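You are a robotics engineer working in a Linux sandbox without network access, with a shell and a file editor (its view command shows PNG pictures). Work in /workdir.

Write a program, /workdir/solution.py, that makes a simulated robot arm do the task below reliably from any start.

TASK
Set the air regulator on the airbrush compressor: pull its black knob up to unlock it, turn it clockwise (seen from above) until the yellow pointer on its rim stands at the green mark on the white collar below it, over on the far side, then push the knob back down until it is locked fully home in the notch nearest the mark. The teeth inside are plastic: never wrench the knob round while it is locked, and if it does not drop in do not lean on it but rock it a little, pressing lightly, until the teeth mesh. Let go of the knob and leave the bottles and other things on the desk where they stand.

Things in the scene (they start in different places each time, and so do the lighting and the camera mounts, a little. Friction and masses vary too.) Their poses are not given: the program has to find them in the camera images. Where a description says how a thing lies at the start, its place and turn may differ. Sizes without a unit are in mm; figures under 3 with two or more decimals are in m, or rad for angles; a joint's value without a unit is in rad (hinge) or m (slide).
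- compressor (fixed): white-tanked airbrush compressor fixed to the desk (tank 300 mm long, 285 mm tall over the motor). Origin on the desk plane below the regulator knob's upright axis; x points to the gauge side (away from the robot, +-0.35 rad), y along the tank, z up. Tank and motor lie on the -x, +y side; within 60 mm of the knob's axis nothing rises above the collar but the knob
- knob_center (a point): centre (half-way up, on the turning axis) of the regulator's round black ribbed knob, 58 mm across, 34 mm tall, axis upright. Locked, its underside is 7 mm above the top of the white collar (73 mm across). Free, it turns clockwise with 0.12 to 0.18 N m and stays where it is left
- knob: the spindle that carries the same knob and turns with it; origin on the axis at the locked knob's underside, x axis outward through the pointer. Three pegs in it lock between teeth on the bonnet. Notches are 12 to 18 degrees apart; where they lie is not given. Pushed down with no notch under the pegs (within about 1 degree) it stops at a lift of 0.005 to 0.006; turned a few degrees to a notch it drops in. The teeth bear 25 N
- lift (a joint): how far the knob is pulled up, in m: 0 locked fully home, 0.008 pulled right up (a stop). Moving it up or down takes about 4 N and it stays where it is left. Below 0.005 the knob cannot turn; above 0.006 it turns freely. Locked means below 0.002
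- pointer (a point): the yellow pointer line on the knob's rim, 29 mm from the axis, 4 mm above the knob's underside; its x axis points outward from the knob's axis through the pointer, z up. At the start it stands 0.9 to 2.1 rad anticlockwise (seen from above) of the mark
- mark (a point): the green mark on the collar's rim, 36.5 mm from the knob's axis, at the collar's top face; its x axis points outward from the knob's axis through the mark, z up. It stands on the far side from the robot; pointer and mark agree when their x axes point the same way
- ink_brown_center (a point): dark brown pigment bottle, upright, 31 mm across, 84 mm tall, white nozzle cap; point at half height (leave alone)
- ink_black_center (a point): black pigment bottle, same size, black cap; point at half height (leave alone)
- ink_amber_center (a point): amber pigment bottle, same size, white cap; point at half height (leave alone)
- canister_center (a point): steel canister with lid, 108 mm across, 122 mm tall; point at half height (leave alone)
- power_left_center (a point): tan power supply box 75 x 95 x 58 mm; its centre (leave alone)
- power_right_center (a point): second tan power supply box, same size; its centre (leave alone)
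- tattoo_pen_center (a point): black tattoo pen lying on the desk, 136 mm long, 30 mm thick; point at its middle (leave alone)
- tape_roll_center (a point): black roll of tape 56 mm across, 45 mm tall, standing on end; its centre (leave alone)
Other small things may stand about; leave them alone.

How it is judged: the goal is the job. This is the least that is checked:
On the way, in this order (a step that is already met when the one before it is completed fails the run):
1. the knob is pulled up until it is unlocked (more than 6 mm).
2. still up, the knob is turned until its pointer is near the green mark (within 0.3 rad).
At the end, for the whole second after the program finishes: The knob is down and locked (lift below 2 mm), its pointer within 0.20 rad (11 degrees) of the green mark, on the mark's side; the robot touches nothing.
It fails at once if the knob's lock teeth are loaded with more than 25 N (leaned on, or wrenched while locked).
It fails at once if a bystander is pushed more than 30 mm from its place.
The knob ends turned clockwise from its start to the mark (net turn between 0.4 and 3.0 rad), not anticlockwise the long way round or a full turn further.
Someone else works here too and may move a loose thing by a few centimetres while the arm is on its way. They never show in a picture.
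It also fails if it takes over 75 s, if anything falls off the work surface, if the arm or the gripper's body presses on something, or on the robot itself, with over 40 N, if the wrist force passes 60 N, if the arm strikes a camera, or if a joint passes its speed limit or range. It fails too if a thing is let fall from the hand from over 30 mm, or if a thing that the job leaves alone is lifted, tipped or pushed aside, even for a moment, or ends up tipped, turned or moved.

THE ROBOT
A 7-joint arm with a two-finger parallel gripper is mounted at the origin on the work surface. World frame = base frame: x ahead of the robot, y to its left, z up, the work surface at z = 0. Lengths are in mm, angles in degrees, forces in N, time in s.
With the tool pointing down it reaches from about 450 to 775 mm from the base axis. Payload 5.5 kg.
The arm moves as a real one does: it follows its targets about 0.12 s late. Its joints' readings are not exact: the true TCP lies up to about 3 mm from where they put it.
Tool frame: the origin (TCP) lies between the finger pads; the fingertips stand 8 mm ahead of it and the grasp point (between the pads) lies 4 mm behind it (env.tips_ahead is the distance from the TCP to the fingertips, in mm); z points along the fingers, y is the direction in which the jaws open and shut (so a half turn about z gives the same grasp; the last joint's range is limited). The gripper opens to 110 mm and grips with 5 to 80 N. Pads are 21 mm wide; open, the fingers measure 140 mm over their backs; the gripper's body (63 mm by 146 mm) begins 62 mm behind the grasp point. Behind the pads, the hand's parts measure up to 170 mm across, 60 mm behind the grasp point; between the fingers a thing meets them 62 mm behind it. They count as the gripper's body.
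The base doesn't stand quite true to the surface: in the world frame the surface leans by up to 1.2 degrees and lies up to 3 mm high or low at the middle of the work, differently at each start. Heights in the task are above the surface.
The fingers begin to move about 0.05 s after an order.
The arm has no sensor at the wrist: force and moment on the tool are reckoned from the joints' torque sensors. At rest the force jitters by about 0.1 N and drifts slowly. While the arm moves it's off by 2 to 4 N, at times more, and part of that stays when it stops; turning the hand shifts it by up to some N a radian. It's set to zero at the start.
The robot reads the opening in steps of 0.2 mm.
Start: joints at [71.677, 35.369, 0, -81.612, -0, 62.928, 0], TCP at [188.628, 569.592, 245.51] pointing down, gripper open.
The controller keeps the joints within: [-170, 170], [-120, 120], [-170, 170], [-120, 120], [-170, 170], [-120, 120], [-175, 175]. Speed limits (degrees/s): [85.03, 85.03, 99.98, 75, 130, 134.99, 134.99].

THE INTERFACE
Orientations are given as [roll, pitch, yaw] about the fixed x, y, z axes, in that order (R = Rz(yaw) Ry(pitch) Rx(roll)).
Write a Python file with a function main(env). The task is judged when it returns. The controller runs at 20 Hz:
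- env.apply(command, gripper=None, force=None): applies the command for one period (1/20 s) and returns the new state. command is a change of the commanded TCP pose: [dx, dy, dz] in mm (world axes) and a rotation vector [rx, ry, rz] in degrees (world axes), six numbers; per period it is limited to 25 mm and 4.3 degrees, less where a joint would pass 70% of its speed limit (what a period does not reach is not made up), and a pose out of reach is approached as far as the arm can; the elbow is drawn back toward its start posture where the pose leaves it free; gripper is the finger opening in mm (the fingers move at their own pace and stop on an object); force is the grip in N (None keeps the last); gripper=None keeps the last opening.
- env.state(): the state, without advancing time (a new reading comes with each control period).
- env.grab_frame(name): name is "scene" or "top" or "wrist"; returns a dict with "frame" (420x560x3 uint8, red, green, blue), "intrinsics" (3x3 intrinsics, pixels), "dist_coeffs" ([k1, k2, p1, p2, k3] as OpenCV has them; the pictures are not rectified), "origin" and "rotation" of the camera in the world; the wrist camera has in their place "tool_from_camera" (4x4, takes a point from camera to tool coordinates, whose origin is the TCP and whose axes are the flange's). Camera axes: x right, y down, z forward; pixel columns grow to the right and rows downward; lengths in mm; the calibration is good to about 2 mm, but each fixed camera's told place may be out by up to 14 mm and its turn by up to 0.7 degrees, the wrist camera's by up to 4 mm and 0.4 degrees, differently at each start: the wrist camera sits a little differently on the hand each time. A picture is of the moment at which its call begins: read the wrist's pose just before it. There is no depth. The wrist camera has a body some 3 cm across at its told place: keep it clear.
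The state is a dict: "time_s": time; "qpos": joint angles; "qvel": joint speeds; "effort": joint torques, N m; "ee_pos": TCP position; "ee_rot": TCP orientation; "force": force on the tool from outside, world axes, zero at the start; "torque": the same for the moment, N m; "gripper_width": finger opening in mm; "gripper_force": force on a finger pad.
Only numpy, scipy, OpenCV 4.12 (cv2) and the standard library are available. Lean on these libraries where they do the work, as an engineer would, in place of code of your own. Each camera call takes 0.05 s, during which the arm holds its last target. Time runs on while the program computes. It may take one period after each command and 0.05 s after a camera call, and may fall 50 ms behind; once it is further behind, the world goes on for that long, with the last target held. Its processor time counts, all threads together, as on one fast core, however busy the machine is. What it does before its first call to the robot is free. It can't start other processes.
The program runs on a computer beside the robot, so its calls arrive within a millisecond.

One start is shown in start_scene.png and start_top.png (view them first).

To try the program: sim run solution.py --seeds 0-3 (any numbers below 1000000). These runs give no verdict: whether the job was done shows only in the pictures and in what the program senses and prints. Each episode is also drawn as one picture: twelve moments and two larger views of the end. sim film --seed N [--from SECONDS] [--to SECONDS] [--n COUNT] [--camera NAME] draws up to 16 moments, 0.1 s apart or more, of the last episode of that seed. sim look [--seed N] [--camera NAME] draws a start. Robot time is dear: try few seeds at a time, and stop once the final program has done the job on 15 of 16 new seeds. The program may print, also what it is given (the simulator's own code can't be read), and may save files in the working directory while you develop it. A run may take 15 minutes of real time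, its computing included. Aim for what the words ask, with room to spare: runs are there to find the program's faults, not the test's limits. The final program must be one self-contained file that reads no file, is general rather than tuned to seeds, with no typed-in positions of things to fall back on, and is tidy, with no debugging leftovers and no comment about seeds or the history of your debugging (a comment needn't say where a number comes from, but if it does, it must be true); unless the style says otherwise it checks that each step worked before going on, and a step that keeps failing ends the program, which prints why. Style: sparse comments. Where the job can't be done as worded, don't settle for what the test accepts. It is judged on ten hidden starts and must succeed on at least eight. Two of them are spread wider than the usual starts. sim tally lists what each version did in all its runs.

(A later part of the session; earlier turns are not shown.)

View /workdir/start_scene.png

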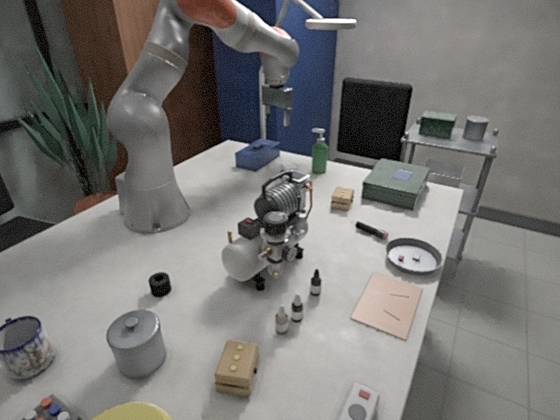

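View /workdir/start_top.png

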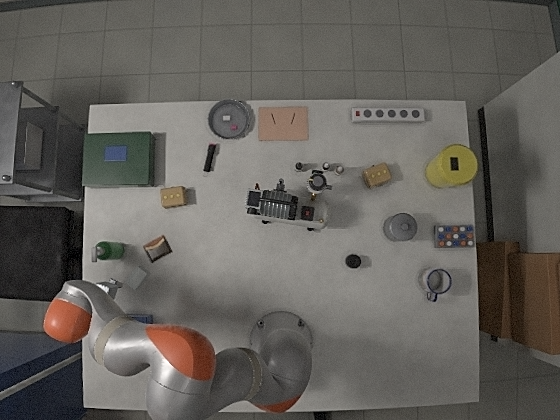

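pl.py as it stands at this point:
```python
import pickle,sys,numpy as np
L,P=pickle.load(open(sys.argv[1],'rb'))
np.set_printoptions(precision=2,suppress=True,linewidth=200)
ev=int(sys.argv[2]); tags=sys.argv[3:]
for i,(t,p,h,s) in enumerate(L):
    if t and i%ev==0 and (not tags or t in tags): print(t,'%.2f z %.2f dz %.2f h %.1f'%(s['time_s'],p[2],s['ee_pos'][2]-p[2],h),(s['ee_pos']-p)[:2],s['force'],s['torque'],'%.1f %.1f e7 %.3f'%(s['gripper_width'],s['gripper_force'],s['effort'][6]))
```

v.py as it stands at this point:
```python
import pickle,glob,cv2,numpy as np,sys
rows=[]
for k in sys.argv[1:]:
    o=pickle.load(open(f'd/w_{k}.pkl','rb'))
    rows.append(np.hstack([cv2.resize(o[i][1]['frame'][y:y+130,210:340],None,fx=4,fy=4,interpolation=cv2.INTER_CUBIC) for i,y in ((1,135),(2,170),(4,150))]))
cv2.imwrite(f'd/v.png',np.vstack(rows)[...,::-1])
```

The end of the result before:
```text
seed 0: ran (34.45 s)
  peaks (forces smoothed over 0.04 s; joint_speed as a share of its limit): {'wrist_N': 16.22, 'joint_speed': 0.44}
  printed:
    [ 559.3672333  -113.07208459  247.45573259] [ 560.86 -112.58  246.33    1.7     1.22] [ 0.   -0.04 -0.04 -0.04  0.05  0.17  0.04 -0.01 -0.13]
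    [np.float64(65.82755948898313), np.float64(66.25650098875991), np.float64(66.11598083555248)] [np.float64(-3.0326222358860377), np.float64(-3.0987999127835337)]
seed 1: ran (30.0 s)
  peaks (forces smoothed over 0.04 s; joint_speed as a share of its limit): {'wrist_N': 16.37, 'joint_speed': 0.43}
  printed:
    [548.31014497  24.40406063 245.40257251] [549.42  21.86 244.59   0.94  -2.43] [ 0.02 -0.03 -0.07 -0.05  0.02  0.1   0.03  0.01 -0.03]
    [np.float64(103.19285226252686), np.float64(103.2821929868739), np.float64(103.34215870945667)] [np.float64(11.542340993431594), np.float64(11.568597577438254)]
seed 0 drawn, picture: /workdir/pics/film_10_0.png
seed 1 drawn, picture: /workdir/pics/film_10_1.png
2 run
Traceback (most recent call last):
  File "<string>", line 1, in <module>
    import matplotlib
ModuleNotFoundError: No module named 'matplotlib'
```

```bash
cd /workdir; python3 pl.py d/log_932.pkl 3 | cut -c1-130
```

```bash
cd /workdir; python3 pl.py d/log_949.pkl 3| cut -c1-130; cat > v.py <<'E'
import pickle,cv2,numpy as np,sys
rows=[]
for k in sys.argv[1:]:
    L,P=pickle.load(open(f'd/log_{k}.pkl','rb'))
    ims=[f['frame'][120:400,130:410] for t,s,f in P[4:]]
    rows.append(np.hstack((ims+[ims[0]*0]*8)[:7]))
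cv2.imwrite('d/v.png',np.vstack(rows)[...,::-1])
E
python3 v.py 932 949
```

View /workdir/d/v.png

```text
grip 12.65 z 227.33 dz -0.00 h 66.1 [-0.   -0.01] [-0.49  1.15  0.14] [0.19 0.1  0.01] 80.1 0.0 e7 -0.014
grip 12.80 z 227.33 dz -0.00 h 66.1 [0. 0.] [-0.54  1.25  0.2 ] [0.18 0.07 0.02] 80.1 0.0 e7 0.051
grip 12.95 z 227.33 dz -0.00 h 66.1 [ 0. -0.] [-0.68  1.18 -0.03] [0.2  0.08 0.02] 71.4 0.0 e7 0.054
grip 13.10 z 227.33 dz 0.00 h 66.1 [ 0. -0.] [-0.51  1.14 -0.12] [0.17 0.08 0.02] 62.4 0.0 e7 0.046
grip 13.25 z 227.33 dz -0.01 h 66.1 [ 0.   -0.01] [-0.55  1.09  0.21] [0.19 0.08 0.01] 62.0 0.0 e7 0.040
grip 13.40 z 227.33 dz -0.01 h 66.1 [-0.06  0.02] [-1.49  1.49  1.68] [0.26 0.35 0.  ] 57.8 15.0 e7 0.013
grip 13.55 z 227.33 dz -0.00 h 66.1 [-0.05  0.02] [-1.77  1.5   0.88] [0.26 0.32 0.02] 57.8 15.0 e7 0.022
grip 13.70 z 227.33 dz -0.00 h 66.1 [-0.05  0.01] [-1.67  1.52  0.91] [ 0.26  0.31 -0.  ] 57.8 15.0 e7 0.024
grip 13.85 z 227.33 dz -0.00 h 66.1 [-0.05  0.02] [-1.71  1.53  0.92] [0.25 0.32 0.  ] 57.8 15.0 e7 0.067
grip 14.00 z 227.33 dz -0.01 h 66.1 [-0.05  0.02] [-1.68  1.57  0.89] [0.26 0.33 0.01] 57.8 15.0 e7 0.074
grip 14.15 z 227.33 dz 0.00 h 66.1 [-0.05  0.01] [-1.88  1.67  0.97] [0.26 0.32 0.03] 57.8 15.0 e7 0.006
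grip 14.30 z 227.33 dz -0.00 h 66.1 [-0.06  0.02] [-1.75  1.59  0.95] [0.27 0.32 0.02] 57.8 15.0 e7 0.018
pull 14.50 z 227.33 dz -0.00 h 66.1 [-0.06  0.01] [-1.91  1.61  0.95] [0.24 0.33 0.01] 57.8 15.0 e7 0.017
pull 14.65 z 227.53 dz -0.20 h 66.1 [-0.06  0.02] [-1.84  1.45  0.5 ] [0.27 0.33 0.01] 57.8 15.0 e7 -0.002
pull 14.80 z 228.13 dz -0.54 h 66.1 [-0.1   0.02] [-0.8   1.09 -3.75] [0.19 0.11 0.02] 57.8 15.0 e7 0.023
pull 14.95 z 228.73 dz -0.57 h 66.1 [-0.09  0.02] [-0.57  0.96 -3.98] [0.16 0.08 0.01] 57.8 15.0 e7 0.027
pull 15.10 z 229.33 dz -0.57 h 66.1 [-0.1   0.02] [-0.67  0.87 -3.61] [0.11 0.13 0.01] 57.8 15.0 e7 -0.022
pull 15.25 z 229.93 dz -0.57 h 66.1 [-0.1   0.01] [-0.87  0.32 -3.39] [ 0.03  0.13 -0.01] 57.8 15.0 e7 -0.049
pull 15.40 z 230.53 dz -0.57 h 66.1 [-0.1   0.01] [-0.94 -0.13 -4.23] [-0.02  0.16 -0.02] 57.8 15.0 e7 -0.027
pull 15.55 z 231.13 dz -0.57 h 66.1 [-0.11 -0.  ] [-1.13 -0.73 -4.58] [-0.09  0.21 -0.05] 57.8 15.0 e7 0.010
pull 15.70 z 231.73 dz -0.57 h 66.1 [-0.1 -0. ] [-0.01 -0.08 -4.37] [-0.   -0.01  0.02] 57.8 15.0 e7 0.045
pull 15.85 z 232.33 dz -0.58 h 66.1 [-0.11  0.  ] [-0.47 -0.04 -4.6 ] [-0.01  0.1  -0.  ] 57.8 15.0 e7 0.011
pull 16.00 z 232.93 dz -0.57 h 66.1 [-0.11 -0.01] [-0.27  0.56 -4.69] [0.09 0.1  0.03] 57.8 15.0 e7 0.009
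pull 16.15 z 233.53 dz -0.57 h 66.1 [-0.1  -0.01] [-0.53  0.42 -4.97] [0.09 0.11 0.02] 57.8 15.0 e7 0.009
pull 16.30 z 234.13 dz -0.57 h 66.1 [-0.1  -0.03] [-0.42  0.18 -4.7 ] [0.06 0.11 0.03] 57.8 15.0 e7 0.009
pull 16.45 z 234.73 dz -0.57 h 66.1 [-0.11 -0.03] [-0.51  0.24 -4.75] [0.04 0.1  0.02] 57.8 15.0 e7 0.023
pull 16.60 z 235.33 dz -0.57 h 66.1 [-0.1  -0.03] [-0.14  0.37 -4.69] [0.08 0.05 0.03] 57.8 15.0 e7 -0.012
pull 16.75 z 235.93 dz -0.57 h 66.1 [-0.1  -0.03] [-0.7   0.7  -5.21] [0.11 0.13 0.04] 57.8 15.0 e7 0.001
pull 16.90 z 236.13 dz -0.53 h 66.1 [-0.15 -0.04] [  2.79  -0.25 -16.55] [-0.08 -0.56  0.03] 57.8 15.0 e7 0.020
pull 17.05 z 236.13 dz -0.52 h 66.1 [-0.15 -0.03] [  3.07  -0.66 -17.39] [-0.12 -0.63  0.03] 57.8 15.0 e7 0.076
pull 17.20 z 236.13 dz -0.53 h 66.1 [-0.16 -0.05] [  3.09  -0.81 -17.34] [-0.14 -0.63  0.04] 57.8 15.0 e7 0.031
pull 17.40 z 236.10 dz -0.50 h 66.1 [-0.16 -0.05] [  2.79  -0.92 -17.28] [-0.18 -0.62  0.02] 57.8 15.0 e7 0.033
pull 17.55 z 235.84 dz -0.27 h 66.1 [-0.12 -0.06] [  2.71  -0.94 -14.71] [-0.19 -0.52  0.02] 57.8 15.0 e7 0.003
pull 17.70 z 235.52 dz -0.06 h 66.1 [-0.09 -0.06] [ 0.68 -0.47 -8.17] [-0.08 -0.1   0.01] 57.8 15.0 e7 -0.001
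pull 17.85 z 235.43 dz -0.05 h 66.1 [-0.07 -0.07] [-0.91  0.1  -3.89] [0.02 0.2  0.02] 57.8 15.0 e7 0.062
pull 18.00 z 235.43 dz -0.05 h 66.1 [-0.07 -0.06] [-0.88  0.15 -2.98] [0.03 0.23 0.03] 57.8 15.0 e7 0.040
turn 18.15 z 235.43 dz -0.06 h 64.6 [-0.06 -0.03] [-0.76  0.11 -3.07] [0.06 0.22 0.06] 57.8 15.0 e7 1.600
turn 18.30 z 235.43 dz -0.06 h 60.1 [-0.08 -0.05] [ 0.82 -1.25 -2.29] [-0.17 -0.03  0.15] 57.8 15.0 e7 0.432
turn 18.45 z 235.43 dz -0.06 h 55.6 [-0.11 -0.04] [ 0.04 -1.37 -0.93] [-0.23  0.01  0.15] 57.8 15.0 e7 0.196
turn 18.60 z 235.43 dz -0.07 h 51.1 [-0.13 -0.03] [ 0.39 -1.22 -1.79] [-0.17  0.02  0.18] 57.8 15.0 e7 0.223
turn 18.75 z 235.43 dz -0.08 h 46.6 [-0.14 -0.01] [-0.42 -0.99 -2.67] [-0.07  0.23  0.16] 57.8 15.0 e7 0.195
turn 18.90 z 235.43 dz -0.07 h 42.1 [-0.14 -0.  ] [ 2.49 -2.17 -2.22] [-0.26 -0.3   0.26] 57.8 15.0 e7 0.294
turn 19.05 z 235.43 dz -0.08 h 37.5 [-0.16  0.01] [ 3.   -2.31 -2.17] [-0.25 -0.33  0.29] 57.8 15.0 e7 0.355
turn 19.20 z 235.43 dz -0.09 h 33.0 [-0.16  0.02] [ 1.33 -0.62 -1.81] [ 0.06 -0.07  0.26] 57.8 15.0 e7 0.278
turn 19.35 z 235.43 dz -0.09 h 28.5 [-0.18  0.03] [ 0.8  -2.49 -3.06] [-0.22  0.02  0.21] 57.8 15.0 e7 0.261
turn 19.50 z 235.43 dz -0.10 h 24.0 [-0.18  0.06] [ 2.81 -1.78 -1.89] [-0.1  -0.34  0.34] 57.8 15.0 e7 0.417
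turn 19.65 z 235.43 dz -0.10 h 19.5 [-0.18  0.06] [ 2.88 -1.42 -0.27] [-0.11 -0.36  0.35] 57.8 15.0 e7 0.420
turn 19.80 z 235.43 dz -0.09 h 15.0 [-0.17  0.08] [ 3.28 -2.78 -1.37] [-0.3  -0.41  0.37] 57.8 15.0 e7 0.436
turn 19.95 z 235.43 dz -0.09 h 10.5 [-0.17  0.09] [ 2.62 -3.43 -1.44] [-0.34 -0.32  0.37] 57.8 15.0 e7 0.408
turn 20.10 z 235.43 dz -0.10 h 6.0 [-0.18  0.1 ] [ 3.5  -2.96 -1.63] [-0.22 -0.49  0.42] 57.8 15.0 e7 0.483
turn 20.25 z 235.43 dz -0.11 h 1.4 [-0.17  0.11] [ 3.66 -4.34 -2.91] [-0.41 -0.52  0.46] 57.8 15.0 e7 0.533
turn 20.40 z 235.43 dz -0.11 h -3.1 [-0.17  0.13] [ 4.08 -5.58 -1.59] [-0.64 -0.6   0.52] 57.8 15.0 e7 0.547
turn 20.55 z 235.43 dz -0.10 h -3.1 [-0.15  0.1 ] [ 5.55 -6.02 -2.9 ] [-0.68 -0.89  0.57] 57.8 15.0 e7 -0.030
turn 20.70 z 235.43 dz -0.10 h -3.1 [-0.14  0.09] [ 5.88 -5.48 -3.05] [-0.6  -0.94  0.57] 57.8 15.0 e7 0.527
turn 20.85 z 235.43 dz -0.10 h -3.1 [-0.14  0.1 ] [ 5.76 -5.53 -2.68] [-0.59 -0.94  0.56] 57.8 15.0 e7 0.578
press 21.05 z 235.43 dz -0.10 h -3.1 [-0.14  0.09] [ 5.81 -5.4  -2.72] [-0.58 -0.91  0.56] 57.8 15.0 e7 0.601
press 21.20 z 235.33 dz -0.00 h -3.1 [-0.14  0.11] [ 5.74 -5.23 -2.52] [-0.58 -0.91  0.56] 57.8 15.0 e7 0.550
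press 21.35 z 235.03 dz 0.20 h -3.1 [-0.12  0.1 ] [ 4.72 -5.11  1.23] [-0.51 -0.69  0.55] 57.8 15.0 e7 0.555
press 21.50 z 234.73 dz 0.23 h -3.1 [-0.11  0.1 ] [ 4.75 -4.54  1.02] [-0.43 -0.71  0.55] 57.8 15.0 e7 0.560
press 21.65 z 234.43 dz 0.23 h -3.1 [-0.11  0.09] [ 4.9  -4.39  0.75] [-0.41 -0.72  0.55] 57.8 15.0 e7 0.547
press 21.80 z 234.13 dz 0.23 h -3.1 [-0.11  0.1 ] [ 5.07 -4.21  0.95] [-0.34 -0.75  0.55] 57.8 15.0 e7 0.541
press 21.95 z 233.83 dz 0.23 h -3.1 [-0.11  0.11] [ 4.66 -4.34  1.2 ] [-0.38 -0.71  0.54] 57.8 15.0 e7 0.535
press 22.10 z 233.53 dz 0.23 h -3.1 [-0.11  0.11] [ 4.41 -4.19  1.6 ] [-0.38 -0.66  0.52] 57.8 15.0 e7 0.522
press 22.25 z 233.23 dz 0.23 h -3.1 [-0.11  0.11] [ 4.24 -4.21  1.17] [-0.35 -0.63  0.52] 57.8 15.0 e7 0.496
press 22.40 z 232.93 dz 0.24 h -3.1 [-0.11  0.1 ] [ 4.29 -3.77  1.66] [-0.3  -0.63  0.52] 57.8 15.0 e7 0.493
press 22.55 z 232.63 dz 0.26 h -3.1 [-0.1   0.11] [ 4.31 -3.98  2.12] [-0.33 -0.64  0.51] 57.8 15.0 e7 0.550
press 22.70 z 232.33 dz 0.30 h -3.1 [-0.09  0.12] [ 3.95 -3.97  3.75] [-0.31 -0.54  0.54] 57.8 15.0 e7 0.519
press 22.85 z 232.03 dz 0.37 h -3.1 [-0.08  0.11] [ 3.39 -3.53  6.53] [-0.24 -0.41  0.52] 57.8 15.0 e7 0.517
press 23.00 z 232.03 dz 0.23 h -3.1 [-0.07  0.11] [ 3.03 -3.76  7.95] [-0.26 -0.34  0.54] 57.8 15.0 e7 0.579
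press 23.15 z 232.03 dz 0.22 h -3.1 [-0.07  0.11] [ 2.98 -3.71  7.84] [-0.26 -0.34  0.53] 57.8 15.0 e7 0.526
press 23.30 z 232.03 dz 0.22 h -3.1 [-0.07  0.11] [ 2.95 -3.67  7.97] [-0.26 -0.33  0.53] 57.8 15.0 e7 0.508
rock 23.50 z 232.03 dz 0.22 h -3.1 [-0.07  0.12] [ 3.04 -3.74  7.99] [-0.26 -0.32  0.52] 57.8 15.0 e7 0.539
rock 23.65 z 232.03 dz 0.22 h -3.2 [-0.07  0.1 ] [ 2.81 -4.    8.07] [-0.26 -0.32  0.54] 57.8 15.0 e7 0.683
rock 23.80 z 232.03 dz 0.23 h -3.7 [-0.06  0.11] [ 2.66 -4.1   7.98] [-0.29 -0.28  0.59] 57.8 15.0 e7 0.635
rock 23.95 z 232.03 dz 0.22 h -4.1 [-0.07  0.12] [ 2.56 -3.85  7.47] [-0.25 -0.26  0.62] 57.8 15.0 e7 0.643
rock 24.10 z 232.03 dz 0.22 h -4.6 [-0.07  0.11] [ 2.91 -4.52  6.92] [-0.32 -0.35  0.67] 57.8 15.0 e7 0.673
rock 24.25 z 232.03 dz 0.21 h -5.0 [-0.07  0.11] [ 3.59 -4.51  7.18] [-0.38 -0.44  0.65] 57.8 15.0 e7 0.631
rock 24.40 z 232.03 dz 0.21 h -5.5 [-0.07  0.12] [ 3.24 -5.57  7.44] [-0.56 -0.39  0.66] 57.8 15.0 e7 0.680
rock 24.55 z 232.03 dz 0.19 h -5.9 [-0.07  0.12] [ 2.88 -4.65  6.57] [-0.42 -0.3   0.55] 57.8 15.0 e7 0.588
rock 24.70 z 232.03 dz 0.10 h -6.4 [-0.08  0.13] [ 2.88 -4.3   3.64] [-0.42 -0.38  0.45] 57.8 15.0 e7 0.433
rock 24.85 z 232.03 dz 0.06 h -6.8 [-0.08  0.13] [ 2.81 -4.63  3.07] [-0.45 -0.38  0.46] 57.8 15.0 e7 0.439
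rock 25.00 z 232.03 dz 0.06 h -7.3 [-0.09  0.13] [ 3.06 -4.82  2.86] [-0.5  -0.43  0.49] 57.8 15.0 e7 0.474
rock 25.15 z 232.03 dz 0.04 h -7.7 [-0.09  0.14] [ 3.38 -4.81  1.82] [-0.46 -0.48  0.49] 57.8 15.0 e7 0.450
rock 25.30 z 232.03 dz 0.03 h -8.2 [-0.1   0.13] [ 2.97 -4.92  1.65] [-0.49 -0.4   0.48] 57.8 15.0 e7 0.445
rock 25.45 z 232.03 dz 0.02 h -8.6 [-0.09  0.14] [ 3.74 -4.97  1.73] [-0.51 -0.54  0.52] 57.8 15.0 e7 0.547
rock 25.60 z 232.03 dz 0.03 h -9.1 [-0.09  0.13] [ 3.56 -5.54  2.29] [-0.6  -0.52  0.55] 57.8 15.0 e7 0.520
rock 25.75 z 232.03 dz 0.03 h -9.5 [-0.09  0.13] [ 3.39 -5.46  3.1 ] [-0.62 -0.46  0.52] 57.8 15.0 e7 0.547
rock 25.90 z 232.03 dz 0.03 h -10.0 [-0.09  0.14] [ 3.25 -5.35  2.79] [-0.63 -0.45  0.52] 57.8 15.0 e7 0.538
rock 26.05 z 232.03 dz 0.03 h -10.4 [-0.09  0.14] [ 3.58 -5.37  3.85] [-0.66 -0.48  0.55] 57.8 15.0 e7 0.528
rock 26.20 z 232.03 dz 0.03 h -10.9 [-0.09  0.15] [ 3.26 -6.23  3.06] [-0.76 -0.46  0.58] 57.8 15.0 e7 0.546
rock 26.35 z 232.03 dz 0.03 h -11.3 [-0.1   0.14] [ 3.33 -6.22  2.29] [-0.74 -0.45  0.58] 57.8 15.0 e7 0.605
rock 26.50 z 232.03 dz 0.03 h -11.8 [-0.09  0.14] [ 2.47 -6.6   2.76] [-0.81 -0.32  0.6 ] 57.8 15.0 e7 0.596
rock 26.65 z 232.03 dz 0.02 h -12.2 [-0.1   0.14] [ 2.43 -7.01  2.16] [-0.86 -0.3   0.62] 57.8 15.0 e7 0.634
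rock 26.80 z 232.03 dz 0.03 h -12.7 [-0.11  0.14] [ 2.73 -7.4   2.33] [-0.92 -0.37  0.69] 57.8 15.0 e7 0.699
rock 26.95 z 232.03 dz 0.06 h -13.1 [-0.07  0.12] [ 2.59 -7.31  2.9 ] [-0.83 -0.35  0.57] 57.8 15.0 e7 0.554
rock 27.10 z 232.03 dz 0.06 h -13.6 [-0.08  0.09] [ 3.45 -7.23  2.73] [-0.85 -0.49  0.65] 57.8 15.0 e7 0.681
rock 27.25 z 232.03 dz 0.07 h -14.0 [-0.08  0.1 ] [ 3.48 -7.02  2.9 ] [-0.79 -0.49  0.67] 57.8 15.0 e7 0.674
rock 27.40 z 232.03 dz 0.07 h -14.5 [-0.09  0.1 ] [ 3.92 -6.96  3.  ] [-0.78 -0.57  0.72] 57.8 15.0 e7 0.716
rock 27.55 z 232.03 dz 0.08 h -14.9 [-0.09  0.09] [ 3.06 -6.67  3.9 ] [-0.77 -0.45  0.71] 57.8 15.0 e7 0.704
rock 27.70 z 232.03 dz 0.09 h -15.4 [-0.1   0.09] [ 2.74 -6.74  3.9 ] [-0.74 -0.37  0.7 ] 57.8 15.0 e7 0.684
rock 27.85 z 232.03 dz 0.09 h -15.8 [-0.1   0.08] [ 1.69 -6.83  4.21] [-0.82 -0.2   0.68] 57.8 15.0 e7 0.725
rock 28.00 z 232.03 dz 0.10 h -16.3 [-0.1   0.09] [ 1.32 -6.92  4.54] [-0.82 -0.12  0.62] 57.8 15.0 e7 0.632
rock 28.15 z 232.03 dz 0.10 h -16.7 [-0.09  0.09] [ 1.97 -6.74  4.26] [-0.77 -0.21  0.69] 57.8 15.0 e7 0.701
rock 28.30 z 232.03 dz 0.10 h -17.2 [-0.09  0.08] [ 2.09 -6.53  4.38] [-0.77 -0.26  0.63] 57.8 15.0 e7 0.633
rock 28.45 z 232.03 dz 0.11 h -17.6 [-0.08  0.09] [ 2.42 -6.79  4.34] [-0.81 -0.34  0.68] 57.8 15.0 e7 0.724
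rock 28.60 z 232.03 dz 0.11 h -18.1 [-0.09  0.09] [ 3.03 -6.92  4.27] [-0.82 -0.4   0.76] 57.8 15.0 e7 0.711
rock 28.75 z 232.03 dz 0.11 h -18.5 [-0.1   0.09] [ 3.47 -6.27  4.51] [-0.69 -0.51  0.71] 57.8 15.0 e7 0.721
rock 28.90 z 232.03 dz 0.11 h -19.0 [-0.09  0.09] [ 2.61 -6.68  4.77] [-0.74 -0.35  0.67] 57.8 15.0 e7 0.681
rock 29.05 z 232.03 dz 0.11 h -19.4 [-0.09  0.09] [ 2.38 -6.63  4.58] [-0.78 -0.35  0.72] 57.8 15.0 e7 0.753
rock 29.20 z 232.03 dz 0.10 h -19.9 [-0.1   0.09] [ 2.31 -7.34  4.85] [-0.88 -0.29  0.73] 57.8 15.0 e7 0.752
rock 29.35 z 232.03 dz 0.10 h -20.3 [-0.09  0.09] [ 2.77 -7.34  4.74] [-0.92 -0.36  0.69] 57.8 15.0 e7 0.689
rock 29.50 z 232.03 dz 0.10 h -20.8 [-0.08  0.09] [ 3.42 -7.43  2.87] [-1.   -0.51  0.55] 57.8 15.0 e7 0.557
rock 29.65 z 232.03 dz 0.07 h -21.1 [-0.09  0.09] [ 2.98 -7.36  1.92] [-0.93 -0.44  0.55] 57.8 15.0 e7 0.446
rock 29.80 z 232.03 dz 0.05 h -21.1 [-0.08  0.16] [ 3.36 -6.3   1.65] [-0.68 -0.56  0.55] 57.8 15.0 e7 0.509
rock 29.95 z 232.03 dz 0.04 h -21.1 [-0.08  0.16] [ 3.43 -6.21  1.34] [-0.68 -0.54  0.54] 57.8 15.0 e7 0.542
rock 30.10 z 232.03 dz 0.03 h -21.1 [-0.09  0.15] [ 3.59 -6.2   1.54] [-0.68 -0.56  0.54] 57.8 15.0 e7 0.542
rel 30.30 z 232.03 dz 0.00 h -21.1 [ 0. -0.] [ 5.27 -8.13 -0.93] [-1.34 -0.93  0.44] 75.5 0.0 e7 0.470
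rel 30.45 z 232.03 dz 0.00 h -21.1 [-0.   -0.01] [ 5.33 -8.12 -0.95] [-1.33 -0.94  0.44] 79.9 0.0 e7 0.448
rel 30.60 z 232.03 dz -0.00 h -21.1 [ 0.   -0.01] [ 5.44 -8.27 -0.7 ] [-1.35 -0.96  0.45] 80.1 0.0 e7 0.494
rel 30.75 z 232.03 dz -0.01 h -21.1 [-0. -0.] [ 5.33 -8.05 -0.84] [-1.35 -0.95  0.45] 80.1 0.0 e7 0.446
rel 30.90 z 232.03 dz 0.00 h -21.1 [ 0. -0.] [ 5.4  -8.08 -0.83] [-1.36 -0.94  0.44] 80.1 0.0 e7 0.452
rel 31.10 z 232.82 dz -0.72 h -21.1 [-0.01 -0.  ] [ 5.2  -7.88 -0.72] [-1.35 -0.91  0.45] 80.1 0.0 e7 0.406
rel 31.25 z 236.70 dz -2.81 h -21.1 [-0.03  0.  ] [ 6.36 -8.12 -2.02] [-1.35 -1.11  0.49] 80.1 0.0 e7 0.462
rel 31.40 z 243.23 dz -4.67 h -21.1 [-0.02 -0.  ] [ 5.94 -8.09 -1.64] [-1.33 -1.07  0.47] 80.1 0.0 e7 0.434
rel 31.55 z 251.77 dz -6.09 h -21.1 [-0.01  0.  ] [ 4.27 -8.61 -1.05] [-1.43 -0.75  0.43] 80.1 0.0 e7 0.441
rel 31.70 z 261.70 dz -7.06 h -21.1 [-0.  0.] [ 5.97 -7.98 -1.33] [-1.33 -1.05  0.48] 80.1 0.0 e7 0.446
rel 31.85 z 272.37 dz -7.57 h -21.1 [ 0.01 -0.01] [ 6.32 -8.37 -0.76] [-1.43 -1.11  0.51] 80.1 0.0 e7 0.500
rel 32.00 z 283.15 dz -7.65 h -21.1 [ 0.02 -0.01] [ 5.42 -7.46 -1.2 ] [-1.23 -0.96  0.42] 80.1 0.0 e7 0.411
rel 32.15 z 293.39 dz -7.24 h -21.1 [ 0.02 -0.  ] [ 4.79 -8.91 -0.8 ] [-1.49 -0.83  0.44] 80.1 0.0 e7 0.455
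rel 32.30 z 302.47 dz -6.40 h -21.1 [ 0.03 -0.01] [ 5.63 -7.69 -0.69] [-1.26 -0.96  0.44] 80.1 0.0 e7 0.423
rel 32.45 z 309.74 dz -5.11 h -21.1 [ 0.03 -0.01] [ 5.1  -8.14 -2.44] [-1.28 -0.93  0.44] 80.1 0.0 e7 0.431
rel 32.60 z 314.58 dz -3.36 h -21.1 [ 0.03 -0.01] [ 5.04 -9.99 -0.76] [-1.67 -0.91  0.49] 80.1 0.0 e7 0.488
rel 32.75 z 316.33 dz -1.16 h -21.1 [ 0.03 -0.02] [ 5.02 -8.58  0.89] [-1.47 -0.84  0.44] 80.1 0.0 e7 0.440
rel 32.90 z 316.33 dz -0.09 h -21.1 [ 0.01 -0.01] [ 3.56 -8.47  0.49] [-1.49 -0.63  0.4 ] 80.1 0.0 e7 0.428
rel 33.05 z 316.33 dz -0.01 h -21.1 [ 0.   -0.01] [ 3.68 -8.54  0.61] [-1.49 -0.6   0.39] 80.1 0.0 e7 0.395
```

```text
grip 11.90 z 225.59 dz -0.00 h 103.3 [ 0. -0.] [2.86 2.28 0.33] [ 0.02 -0.08  0.24] 80.1 0.0 e7 0.177
grip 12.05 z 225.59 dz 0.01 h 103.3 [0. 0.] [2.79 2.06 0.4 ] [ 0.02 -0.08  0.23] 80.1 0.0 e7 0.225
grip 12.20 z 225.59 dz 0.00 h 103.3 [ 0. -0.] [2.96 2.25 0.09] [ 0.03 -0.07  0.22] 71.4 0.0 e7 0.226
grip 12.35 z 225.59 dz 0.00 h 103.3 [-0.  0.] [3.   1.98 0.42] [ 0.01 -0.08  0.24] 62.4 0.0 e7 0.242
grip 12.50 z 225.59 dz 0.00 h 103.3 [0.   0.01] [2.99 2.23 0.33] [ 0.01 -0.07  0.23] 62.0 0.0 e7 0.249
grip 12.65 z 225.59 dz -0.02 h 103.3 [-0.15 -0.03] [1.32 1.56 4.2 ] [-0.18  0.48  0.2 ] 57.8 15.0 e7 0.202
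grip 12.80 z 225.59 dz -0.01 h 103.3 [-0.15 -0.03] [0.22 1.92 2.88] [-0.14  0.42  0.19] 57.8 15.0 e7 0.179
grip 12.95 z 225.59 dz -0.00 h 103.3 [-0.15 -0.05] [-0.04  1.96  3.05] [-0.15  0.42  0.2 ] 57.8 15.0 e7 0.181
grip 13.10 z 225.59 dz -0.00 h 103.3 [-0.14 -0.04] [0.2  1.7  2.77] [-0.16  0.43  0.19] 57.8 15.0 e7 0.170
grip 13.25 z 225.59 dz 0.00 h 103.3 [-0.14 -0.04] [0.12 1.84 2.8 ] [-0.15  0.41  0.2 ] 57.8 15.0 e7 0.177
grip 13.40 z 225.59 dz -0.01 h 103.3 [-0.15 -0.04] [0.11 1.81 2.85] [-0.15  0.41  0.21] 57.8 15.0 e7 0.191
grip 13.55 z 225.59 dz -0.01 h 103.3 [-0.15 -0.03] [0.21 1.85 2.66] [-0.15  0.42  0.2 ] 57.8 15.0 e7 0.186
pull 13.75 z 225.59 dz -0.01 h 103.3 [-0.15 -0.04] [0.11 1.85 2.78] [-0.14  0.43  0.2 ] 57.8 15.0 e7 0.202
pull 13.90 z 225.79 dz -0.20 h 103.3 [-0.15 -0.04] [0.16 2.02 2.34] [-0.14  0.39  0.2 ] 57.8 15.0 e7 0.188
pull 14.05 z 226.39 dz -0.56 h 103.3 [-0.2  -0.05] [ 1.37  2.07 -2.41] [-0.14  0.18  0.19] 57.8 15.0 e7 0.229
pull 14.20 z 226.99 dz -0.59 h 103.3 [-0.19 -0.04] [ 1.61  2.45 -2.77] [-0.12  0.16  0.23] 57.8 15.0 e7 0.208
pull 14.35 z 227.59 dz -0.58 h 103.3 [-0.18 -0.03] [ 1.11  2.13 -2.77] [-0.09  0.16  0.18] 57.8 15.0 e7 0.184
pull 14.50 z 228.19 dz -0.58 h 103.3 [-0.18 -0.04] [ 0.58  2.52 -3.64] [-0.02  0.17  0.13] 57.8 15.0 e7 0.127
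pull 14.65 z 228.79 dz -0.58 h 103.3 [-0.17 -0.04] [ 1.01  2.62 -3.47] [-0.01  0.15  0.16] 57.8 15.0 e7 0.131
pull 14.80 z 229.39 dz -0.58 h 103.3 [-0.16 -0.04] [ 1.12  2.73 -3.68] [-0.03  0.11  0.18] 57.8 15.0 e7 0.176
pull 14.95 z 229.99 dz -0.58 h 103.3 [-0.16 -0.04] [ 0.91  3.11 -3.59] [-0.    0.11  0.12] 57.8 15.0 e7 0.132
pull 15.10 z 230.59 dz -0.57 h 103.3 [-0.15 -0.04] [ 0.95  1.88 -3.45] [-0.04  0.09  0.14] 57.8 15.0 e7 0.122
pull 15.25 z 231.19 dz -0.57 h 103.3 [-0.14 -0.03] [ 1.2   2.31 -4.35] [0.02 0.07 0.14] 57.8 15.0 e7 0.128
pull 15.40 z 231.79 dz -0.56 h 103.3 [-0.13 -0.04] [ 1.38  2.34 -4.25] [0.03 0.06 0.14] 57.8 15.0 e7 0.155
pull 15.55 z 232.39 dz -0.57 h 103.3 [-0.14 -0.04] [ 1.42  1.99 -4.44] [0.03 0.04 0.15] 57.8 15.0 e7 0.156
pull 15.70 z 232.99 dz -0.56 h 103.3 [-0.13 -0.04] [ 1.05  1.64 -4.57] [0.04 0.04 0.12] 57.8 15.0 e7 0.126
pull 15.85 z 233.59 dz -0.56 h 103.3 [-0.12 -0.04] [ 0.77  2.33 -4.67] [0.1  0.03 0.06] 57.8 15.0 e7 0.080
pull 16.00 z 234.19 dz -0.56 h 103.3 [-0.12 -0.04] [ 0.27  1.96 -4.74] [0.06 0.04 0.04] 57.8 15.0 e7 0.057
pull 16.15 z 234.39 dz -0.52 h 103.3 [-0.16 -0.03] [  3.37   2.02 -16.  ] [ 0.08 -0.63  0.04] 57.8 14.9 e7 0.035
pull 16.30 z 234.39 dz -0.50 h 103.3 [-0.17 -0.04] [  3.46   2.08 -16.84] [ 0.09 -0.7   0.05] 57.8 14.9 e7 0.016
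pull 16.45 z 234.39 dz -0.50 h 103.3 [-0.18 -0.03] [  3.6    1.97 -16.83] [ 0.09 -0.7   0.03] 57.8 14.9 e7 0.050
pull 16.65 z 234.37 dz -0.47 h 103.3 [-0.17 -0.03] [  3.56   2.04 -16.75] [ 0.07 -0.69  0.04] 57.8 14.9 e7 0.039
pull 16.80 z 234.10 dz -0.26 h 103.3 [-0.13 -0.03] [  3.02   1.85 -13.83] [ 0.08 -0.62  0.02] 57.8 14.9 e7 0.031
pull 16.95 z 233.78 dz -0.05 h 103.3 [-0.1  -0.03] [ 1.02  1.72 -6.96] [ 0.05 -0.23  0.01] 57.8 15.0 e7 0.034
pull 17.10 z 233.69 dz -0.04 h 103.3 [-0.08 -0.03] [-0.11  1.84 -2.21] [0.   0.07 0.02] 57.8 15.0 e7 0.027
pull 17.25 z 233.69 dz -0.05 h 103.3 [-0.07 -0.04] [-0.22  1.8  -1.7 ] [0.01 0.11 0.  ] 57.8 15.0 e7 0.023
turn 17.40 z 233.69 dz -0.05 h 101.8 [-0.08 -0.04] [-0.39  1.64 -1.37] [-0.02  0.11  0.04] 57.8 15.0 e7 1.581
turn 17.55 z 233.69 dz -0.05 h 97.3 [-0.07 -0.05] [ 0.44  2.1  -1.57] [-0.03  0.07  0.19] 57.8 15.0 e7 0.522
turn 17.70 z 233.69 dz -0.06 h 92.8 [-0.08 -0.05] [ 0.78  2.34 -2.68] [0.02 0.07 0.18] 57.8 15.0 e7 0.282
turn 17.85 z 233.69 dz -0.06 h 88.2 [-0.1  -0.05] [ 1.56  2.21 -0.94] [-0.12  0.11  0.24] 57.8 15.0 e7 0.311
turn 18.00 z 233.69 dz -0.07 h 83.7 [-0.11 -0.06] [-0.09  0.75 -1.36] [-0.15  0.16  0.14] 57.8 15.0 e7 0.218
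turn 18.15 z 233.69 dz -0.07 h 79.2 [-0.1  -0.06] [ 0.93 -0.59 -0.91] [-0.25  0.14  0.24] 57.8 15.0 e7 0.343
turn 18.30 z 233.69 dz -0.07 h 74.7 [-0.1  -0.06] [ 0.96 -0.79 -1.6 ] [-0.23  0.11  0.26] 57.8 15.0 e7 0.312
turn 18.45 z 233.69 dz -0.08 h 70.2 [-0.1  -0.07] [-1.58 -0.73 -1.72] [-0.24  0.14  0.07] 57.8 15.0 e7 0.177
turn 18.60 z 233.69 dz -0.07 h 65.7 [-0.09 -0.08] [-0.22 -0.71 -2.42] [-0.23  0.08  0.16] 57.8 15.0 e7 0.254
turn 18.75 z 233.69 dz -0.08 h 61.2 [-0.09 -0.09] [ 0.39 -1.8  -2.7 ] [-0.27  0.02  0.21] 57.8 15.0 e7 0.275
turn 18.90 z 233.69 dz -0.08 h 56.7 [-0.09 -0.1 ] [-0.67 -2.39 -1.73] [-0.36  0.1   0.19] 57.8 15.0 e7 0.245
turn 19.05 z 233.69 dz -0.08 h 52.2 [-0.09 -0.11] [-0.8  -2.28 -3.13] [-0.34  0.02  0.19] 57.8 15.0 e7 0.260
turn 19.20 z 233.69 dz -0.09 h 47.6 [-0.09 -0.11] [-1.33 -1.94 -1.62] [-0.45  0.11  0.13] 57.8 14.9 e7 0.210
turn 19.35 z 233.69 dz -0.08 h 43.1 [-0.08 -0.13] [-0.33 -1.67 -2.91] [-0.44  0.    0.17] 57.8 14.9 e7 0.240
turn 19.50 z 233.69 dz -0.08 h 38.6 [-0.08 -0.14] [-2.42 -3.1  -1.87] [-0.55  0.12  0.17] 57.8 14.9 e7 0.211
turn 19.65 z 233.69 dz -0.08 h 34.1 [-0.08 -0.15] [-3.25 -2.07 -2.12] [-0.58  0.13  0.06] 57.8 14.9 e7 0.102
turn 19.80 z 233.69 dz -0.09 h 29.6 [-0.08 -0.16] [-2.94 -3.42 -3.05] [-0.61  0.05  0.18] 57.8 14.9 e7 0.240
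turn 19.95 z 233.69 dz -0.09 h 25.1 [-0.09 -0.17] [-3.16 -3.02 -2.4 ] [-0.69  0.12  0.16] 57.8 14.9 e7 0.226
turn 20.10 z 233.69 dz -0.09 h 20.6 [-0.08 -0.2 ] [-4.18 -2.7  -3.71] [-0.73  0.08  0.12] 57.8 14.9 e7 0.194
turn 20.25 z 233.69 dz -0.09 h 16.1 [-0.09 -0.21] [-4.66 -3.43 -3.46] [-0.8   0.11  0.19] 57.8 14.9 e7 0.235
turn 20.40 z 233.69 dz -0.09 h 11.6 [-0.1  -0.22] [-4.35 -2.56 -3.41] [-0.84  0.13  0.11] 57.8 14.9 e7 0.166
turn 20.55 z 233.69 dz -0.10 h 11.6 [-0.09 -0.26] [-3.82 -4.33 -2.25] [-1.    0.22  0.23] 57.8 14.9 e7 -0.325
turn 20.70 z 233.69 dz -0.09 h 11.6 [-0.08 -0.25] [-3.82 -4.84 -1.7 ] [-0.99  0.22  0.31] 57.8 14.9 e7 0.239
turn 20.85 z 233.69 dz -0.09 h 11.6 [-0.09 -0.26] [-4.05 -4.98 -1.74] [-0.98  0.24  0.32] 57.8 14.9 e7 0.290
press 21.05 z 233.69 dz -0.09 h 11.6 [-0.08 -0.26] [-3.96 -4.97 -1.63] [-0.98  0.23  0.32] 57.8 14.9 e7 0.352
press 21.20 z 233.59 dz 0.01 h 11.6 [-0.08 -0.25] [-3.89 -4.9  -1.39] [-0.97  0.22  0.31] 57.8 14.9 e7 0.299
press 21.35 z 233.29 dz 0.22 h 11.6 [-0.05 -0.25] [-5.21 -4.74  3.07] [-0.96  0.46  0.31] 57.8 14.9 e7 0.303
press 21.50 z 232.99 dz 0.26 h 11.6 [-0.05 -0.25] [-5.59 -4.54  3.57] [-0.94  0.49  0.28] 57.8 14.9 e7 0.227
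press 21.65 z 232.69 dz 0.26 h 11.6 [-0.05 -0.25] [-5.35 -4.4   3.45] [-0.94  0.51  0.3 ] 57.8 14.9 e7 0.243
press 21.80 z 232.39 dz 0.26 h 11.6 [-0.05 -0.24] [-5.18 -4.27  3.64] [-0.93  0.49  0.26] 57.8 14.9 e7 0.241
press 21.95 z 232.09 dz 0.26 h 11.6 [-0.06 -0.24] [-5.57 -4.34  3.32] [-0.93  0.53  0.28] 57.8 14.9 e7 0.288
press 22.10 z 231.79 dz 0.26 h 11.6 [-0.06 -0.24] [-5.53 -4.07  3.41] [-0.92  0.52  0.26] 57.8 14.9 e7 0.220
press 22.25 z 231.49 dz 0.26 h 11.6 [-0.06 -0.24] [-5.5  -4.17  3.43] [-0.9   0.53  0.27] 57.8 14.9 e7 0.261
press 22.40 z 231.19 dz 0.26 h 11.6 [-0.06 -0.24] [-5.79 -3.93  3.63] [-0.9   0.55  0.27] 57.8 14.9 e7 0.245
press 22.55 z 230.89 dz 0.25 h 11.6 [-0.07 -0.23] [-5.82 -3.95  3.77] [-0.88  0.57  0.25] 57.8 14.9 e7 0.215
press 22.70 z 230.59 dz 0.26 h 11.6 [-0.07 -0.24] [-5.98 -3.63  3.91] [-0.88  0.59  0.22] 57.8 14.9 e7 0.187
press 22.85 z 230.29 dz 0.27 h 11.6 [-0.07 -0.23] [-5.67 -3.69  4.26] [-0.88  0.61  0.23] 57.8 14.9 e7 0.203
press 23.00 z 229.99 dz 0.28 h 11.6 [-0.07 -0.22] [-6.27 -3.2   5.1 ] [-0.86  0.68  0.22] 57.8 14.9 e7 0.231
press 23.15 z 229.69 dz 0.28 h 11.6 [-0.07 -0.23] [-6.5  -2.83  5.66] [-0.85  0.71  0.21] 57.8 14.9 e7 0.183
press 23.30 z 229.39 dz 0.30 h 11.6 [-0.07 -0.23] [-6.19 -2.72  5.92] [-0.85  0.76  0.2 ] 57.8 14.9 e7 0.219
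press 23.45 z 229.09 dz 0.30 h 11.6 [-0.08 -0.23] [-6.17 -2.59  6.22] [-0.85  0.75  0.22] 57.8 14.9 e7 0.203
press 23.60 z 228.79 dz 0.32 h 11.6 [-0.07 -0.23] [-6.28 -2.56  6.23] [-0.84  0.76  0.21] 57.8 14.9 e7 0.188
press 23.75 z 228.49 dz 0.33 h 11.6 [-0.08 -0.22] [-6.28 -2.54  6.39] [-0.85  0.78  0.23] 57.8 14.9 e7 0.218
press 23.90 z 228.19 dz 0.33 h 11.6 [-0.08 -0.22] [-6.08 -2.93  6.42] [-0.84  0.77  0.26] 57.8 14.9 e7 0.249
press 24.05 z 227.89 dz 0.34 h 11.6 [-0.08 -0.22] [-6.63 -2.95  6.22] [-0.86  0.78  0.28] 57.8 14.9 e7 0.294
press 24.20 z 227.59 dz 0.34 h 11.6 [-0.09 -0.23] [-6.72 -2.73  7.11] [-0.85  0.83  0.27] 57.8 14.9 e7 0.272
press 24.35 z 227.29 dz 0.35 h 11.6 [-0.08 -0.22] [-7.23 -2.85  7.61] [-0.84  0.88  0.3 ] 57.8 14.9 e7 0.287
press 24.50 z 227.29 dz 0.18 h 11.6 [-0.08 -0.22] [-7.46 -2.36  7.78] [-0.83  0.88  0.27] 57.8 14.9 e7 0.246
press 24.65 z 227.29 dz 0.16 h 11.6 [-0.08 -0.22] [-7.47 -2.33  7.89] [-0.83  0.88  0.29] 57.8 14.9 e7 0.263
press 24.80 z 227.29 dz 0.13 h 11.6 [-0.09 -0.22] [-7.36 -2.35  6.89] [-0.84  0.86  0.27] 57.8 14.9 e7 0.213
rock 25.00 z 227.29 dz 0.13 h 11.6 [-0.09 -0.22] [-7.25 -2.52  7.02] [-0.84  0.84  0.27] 57.8 14.9 e7 0.286
rock 25.15 z 227.29 dz 0.13 h 11.6 [-0.09 -0.21] [-7.36 -2.56  6.99] [-0.84  0.85  0.27] 57.8 14.9 e7 0.282
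rock 25.30 z 227.29 dz 0.13 h 11.6 [-0.09 -0.22] [-7.31 -2.39  6.93] [-0.83  0.85  0.26] 57.8 14.9 e7 0.285
rock 25.45 z 227.29 dz 0.13 h 11.6 [-0.09 -0.22] [-7.2  -2.48  7.04] [-0.83  0.84  0.27] 57.8 14.9 e7 0.296
rock 25.60 z 227.29 dz 0.13 h 11.6 [-0.09 -0.21] [-7.26 -2.26  7.11] [-0.83  0.84  0.26] 57.8 14.9 e7 0.276
rel 25.80 z 227.29 dz 0.02 h 11.6 [-0.   -0.01] [-4.24  0.47  1.11] [ 0.01  0.19 -0.01] 75.5 0.0 e7 -0.029
rel 25.95 z 227.29 dz 0.00 h 11.6 [-0.  0.] [-4.27  0.66  1.26] [ 0.01  0.2  -0.01] 79.9 0.0 e7 -0.019
rel 26.10 z 227.29 dz 0.01 h 11.6 [ 0. -0.] [-4.42  0.41  1.03] [ 0.01  0.2  -0.01] 80.1 0.0 e7 -0.028
rel 26.25 z 227.29 dz 0.00 h 11.6 [-0.  0.] [-4.26  0.47  0.91] [ 0.02  0.2  -0.01] 80.1 0.0 e7 -0.008
rel 26.40 z 227.29 dz 0.01 h 11.6 [ 0. -0.] [-4.14  0.58  1.03] [ 0.01  0.19 -0.02] 80.1 0.0 e7 0.012
rel 26.60 z 228.07 dz -0.69 h 11.6 [-0.02  0.  ] [-4.26  0.6   0.88] [ 0.01  0.2  -0.03] 80.1 0.0 e7 -0.061
rel 26.75 z 231.88 dz -2.76 h 11.6 [-0.03  0.01] [-4.76 -0.42  0.06] [-0.01  0.17  0.06] 80.1 0.0 e7 0.046
rel 26.90 z 238.31 dz -4.60 h 11.6 [-0.02  0.  ] [-4.08  0.32 -0.66] [-0.01  0.06  0.01] 80.1 0.0 e7 -0.029
rel 27.05 z 246.77 dz -6.02 h 11.6 [-0.02  0.  ] [-4.33  0.19 -0.3 ] [-0.    0.09  0.02] 80.1 0.0 e7 -0.005
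rel 27.20 z 256.63 dz -7.01 h 11.6 [0.   0.01] [-3.98 -0.41 -1.4 ] [-0.02 -0.02  0.07] 80.1 0.0 e7 0.046
rel 27.35 z 267.31 dz -7.58 h 11.6 [0.01 0.01] [-4.57  0.74 -0.16] [ 0.02  0.08 -0.03] 80.1 0.0 e7 -0.006
rel 27.50 z 278.19 dz -7.71 h 11.6 [0.02 0.01] [-4.9  -0.3  -1.64] [-0.02 -0.03  0.06] 80.1 0.0 e7 0.044
rel 27.65 z 288.66 dz -7.40 h 11.6 [0.03 0.  ] [-4.51  0.41 -0.35] [ 0.    0.09 -0.01] 80.1 0.0 e7 -0.005
rel 27.80 z 298.13 dz -6.68 h 11.6 [0.03 0.01] [-3.93  0.84  0.31] [ 0.02  0.12 -0.04] 80.1 0.0 e7 -0.071
rel 27.95 z 305.98 dz -5.52 h 11.6 [ 0.03 -0.  ] [-4.46  1.08 -1.1 ] [ 0.01  0.01 -0.07] 80.1 0.0 e7 -0.068
rel 28.10 z 311.60 dz -3.93 h 11.6 [0.03 0.  ] [-3.19  0.15 -0.22] [-0.    0.04  0.  ] 80.1 0.0 e7 0.005
rel 28.25 z 314.40 dz -1.91 h 11.6 [0.03 0.  ] [-3.24 -0.13 -1.04] [-0.01 -0.04  0.04] 80.1 0.0 e7 0.054
rel 28.40 z 314.59 dz -0.20 h 11.6 [ 0.03 -0.  ] [-2.71 -0.67 -0.83] [-0.03 -0.02  0.08] 80.1 0.0 e7 0.128
rel 28.55 z 314.59 dz -0.01 h 11.6 [0.01 0.  ] [-3.36 -1.   -0.97] [-0.03 -0.    0.11] 80.1 0.0 e7 0.097
```

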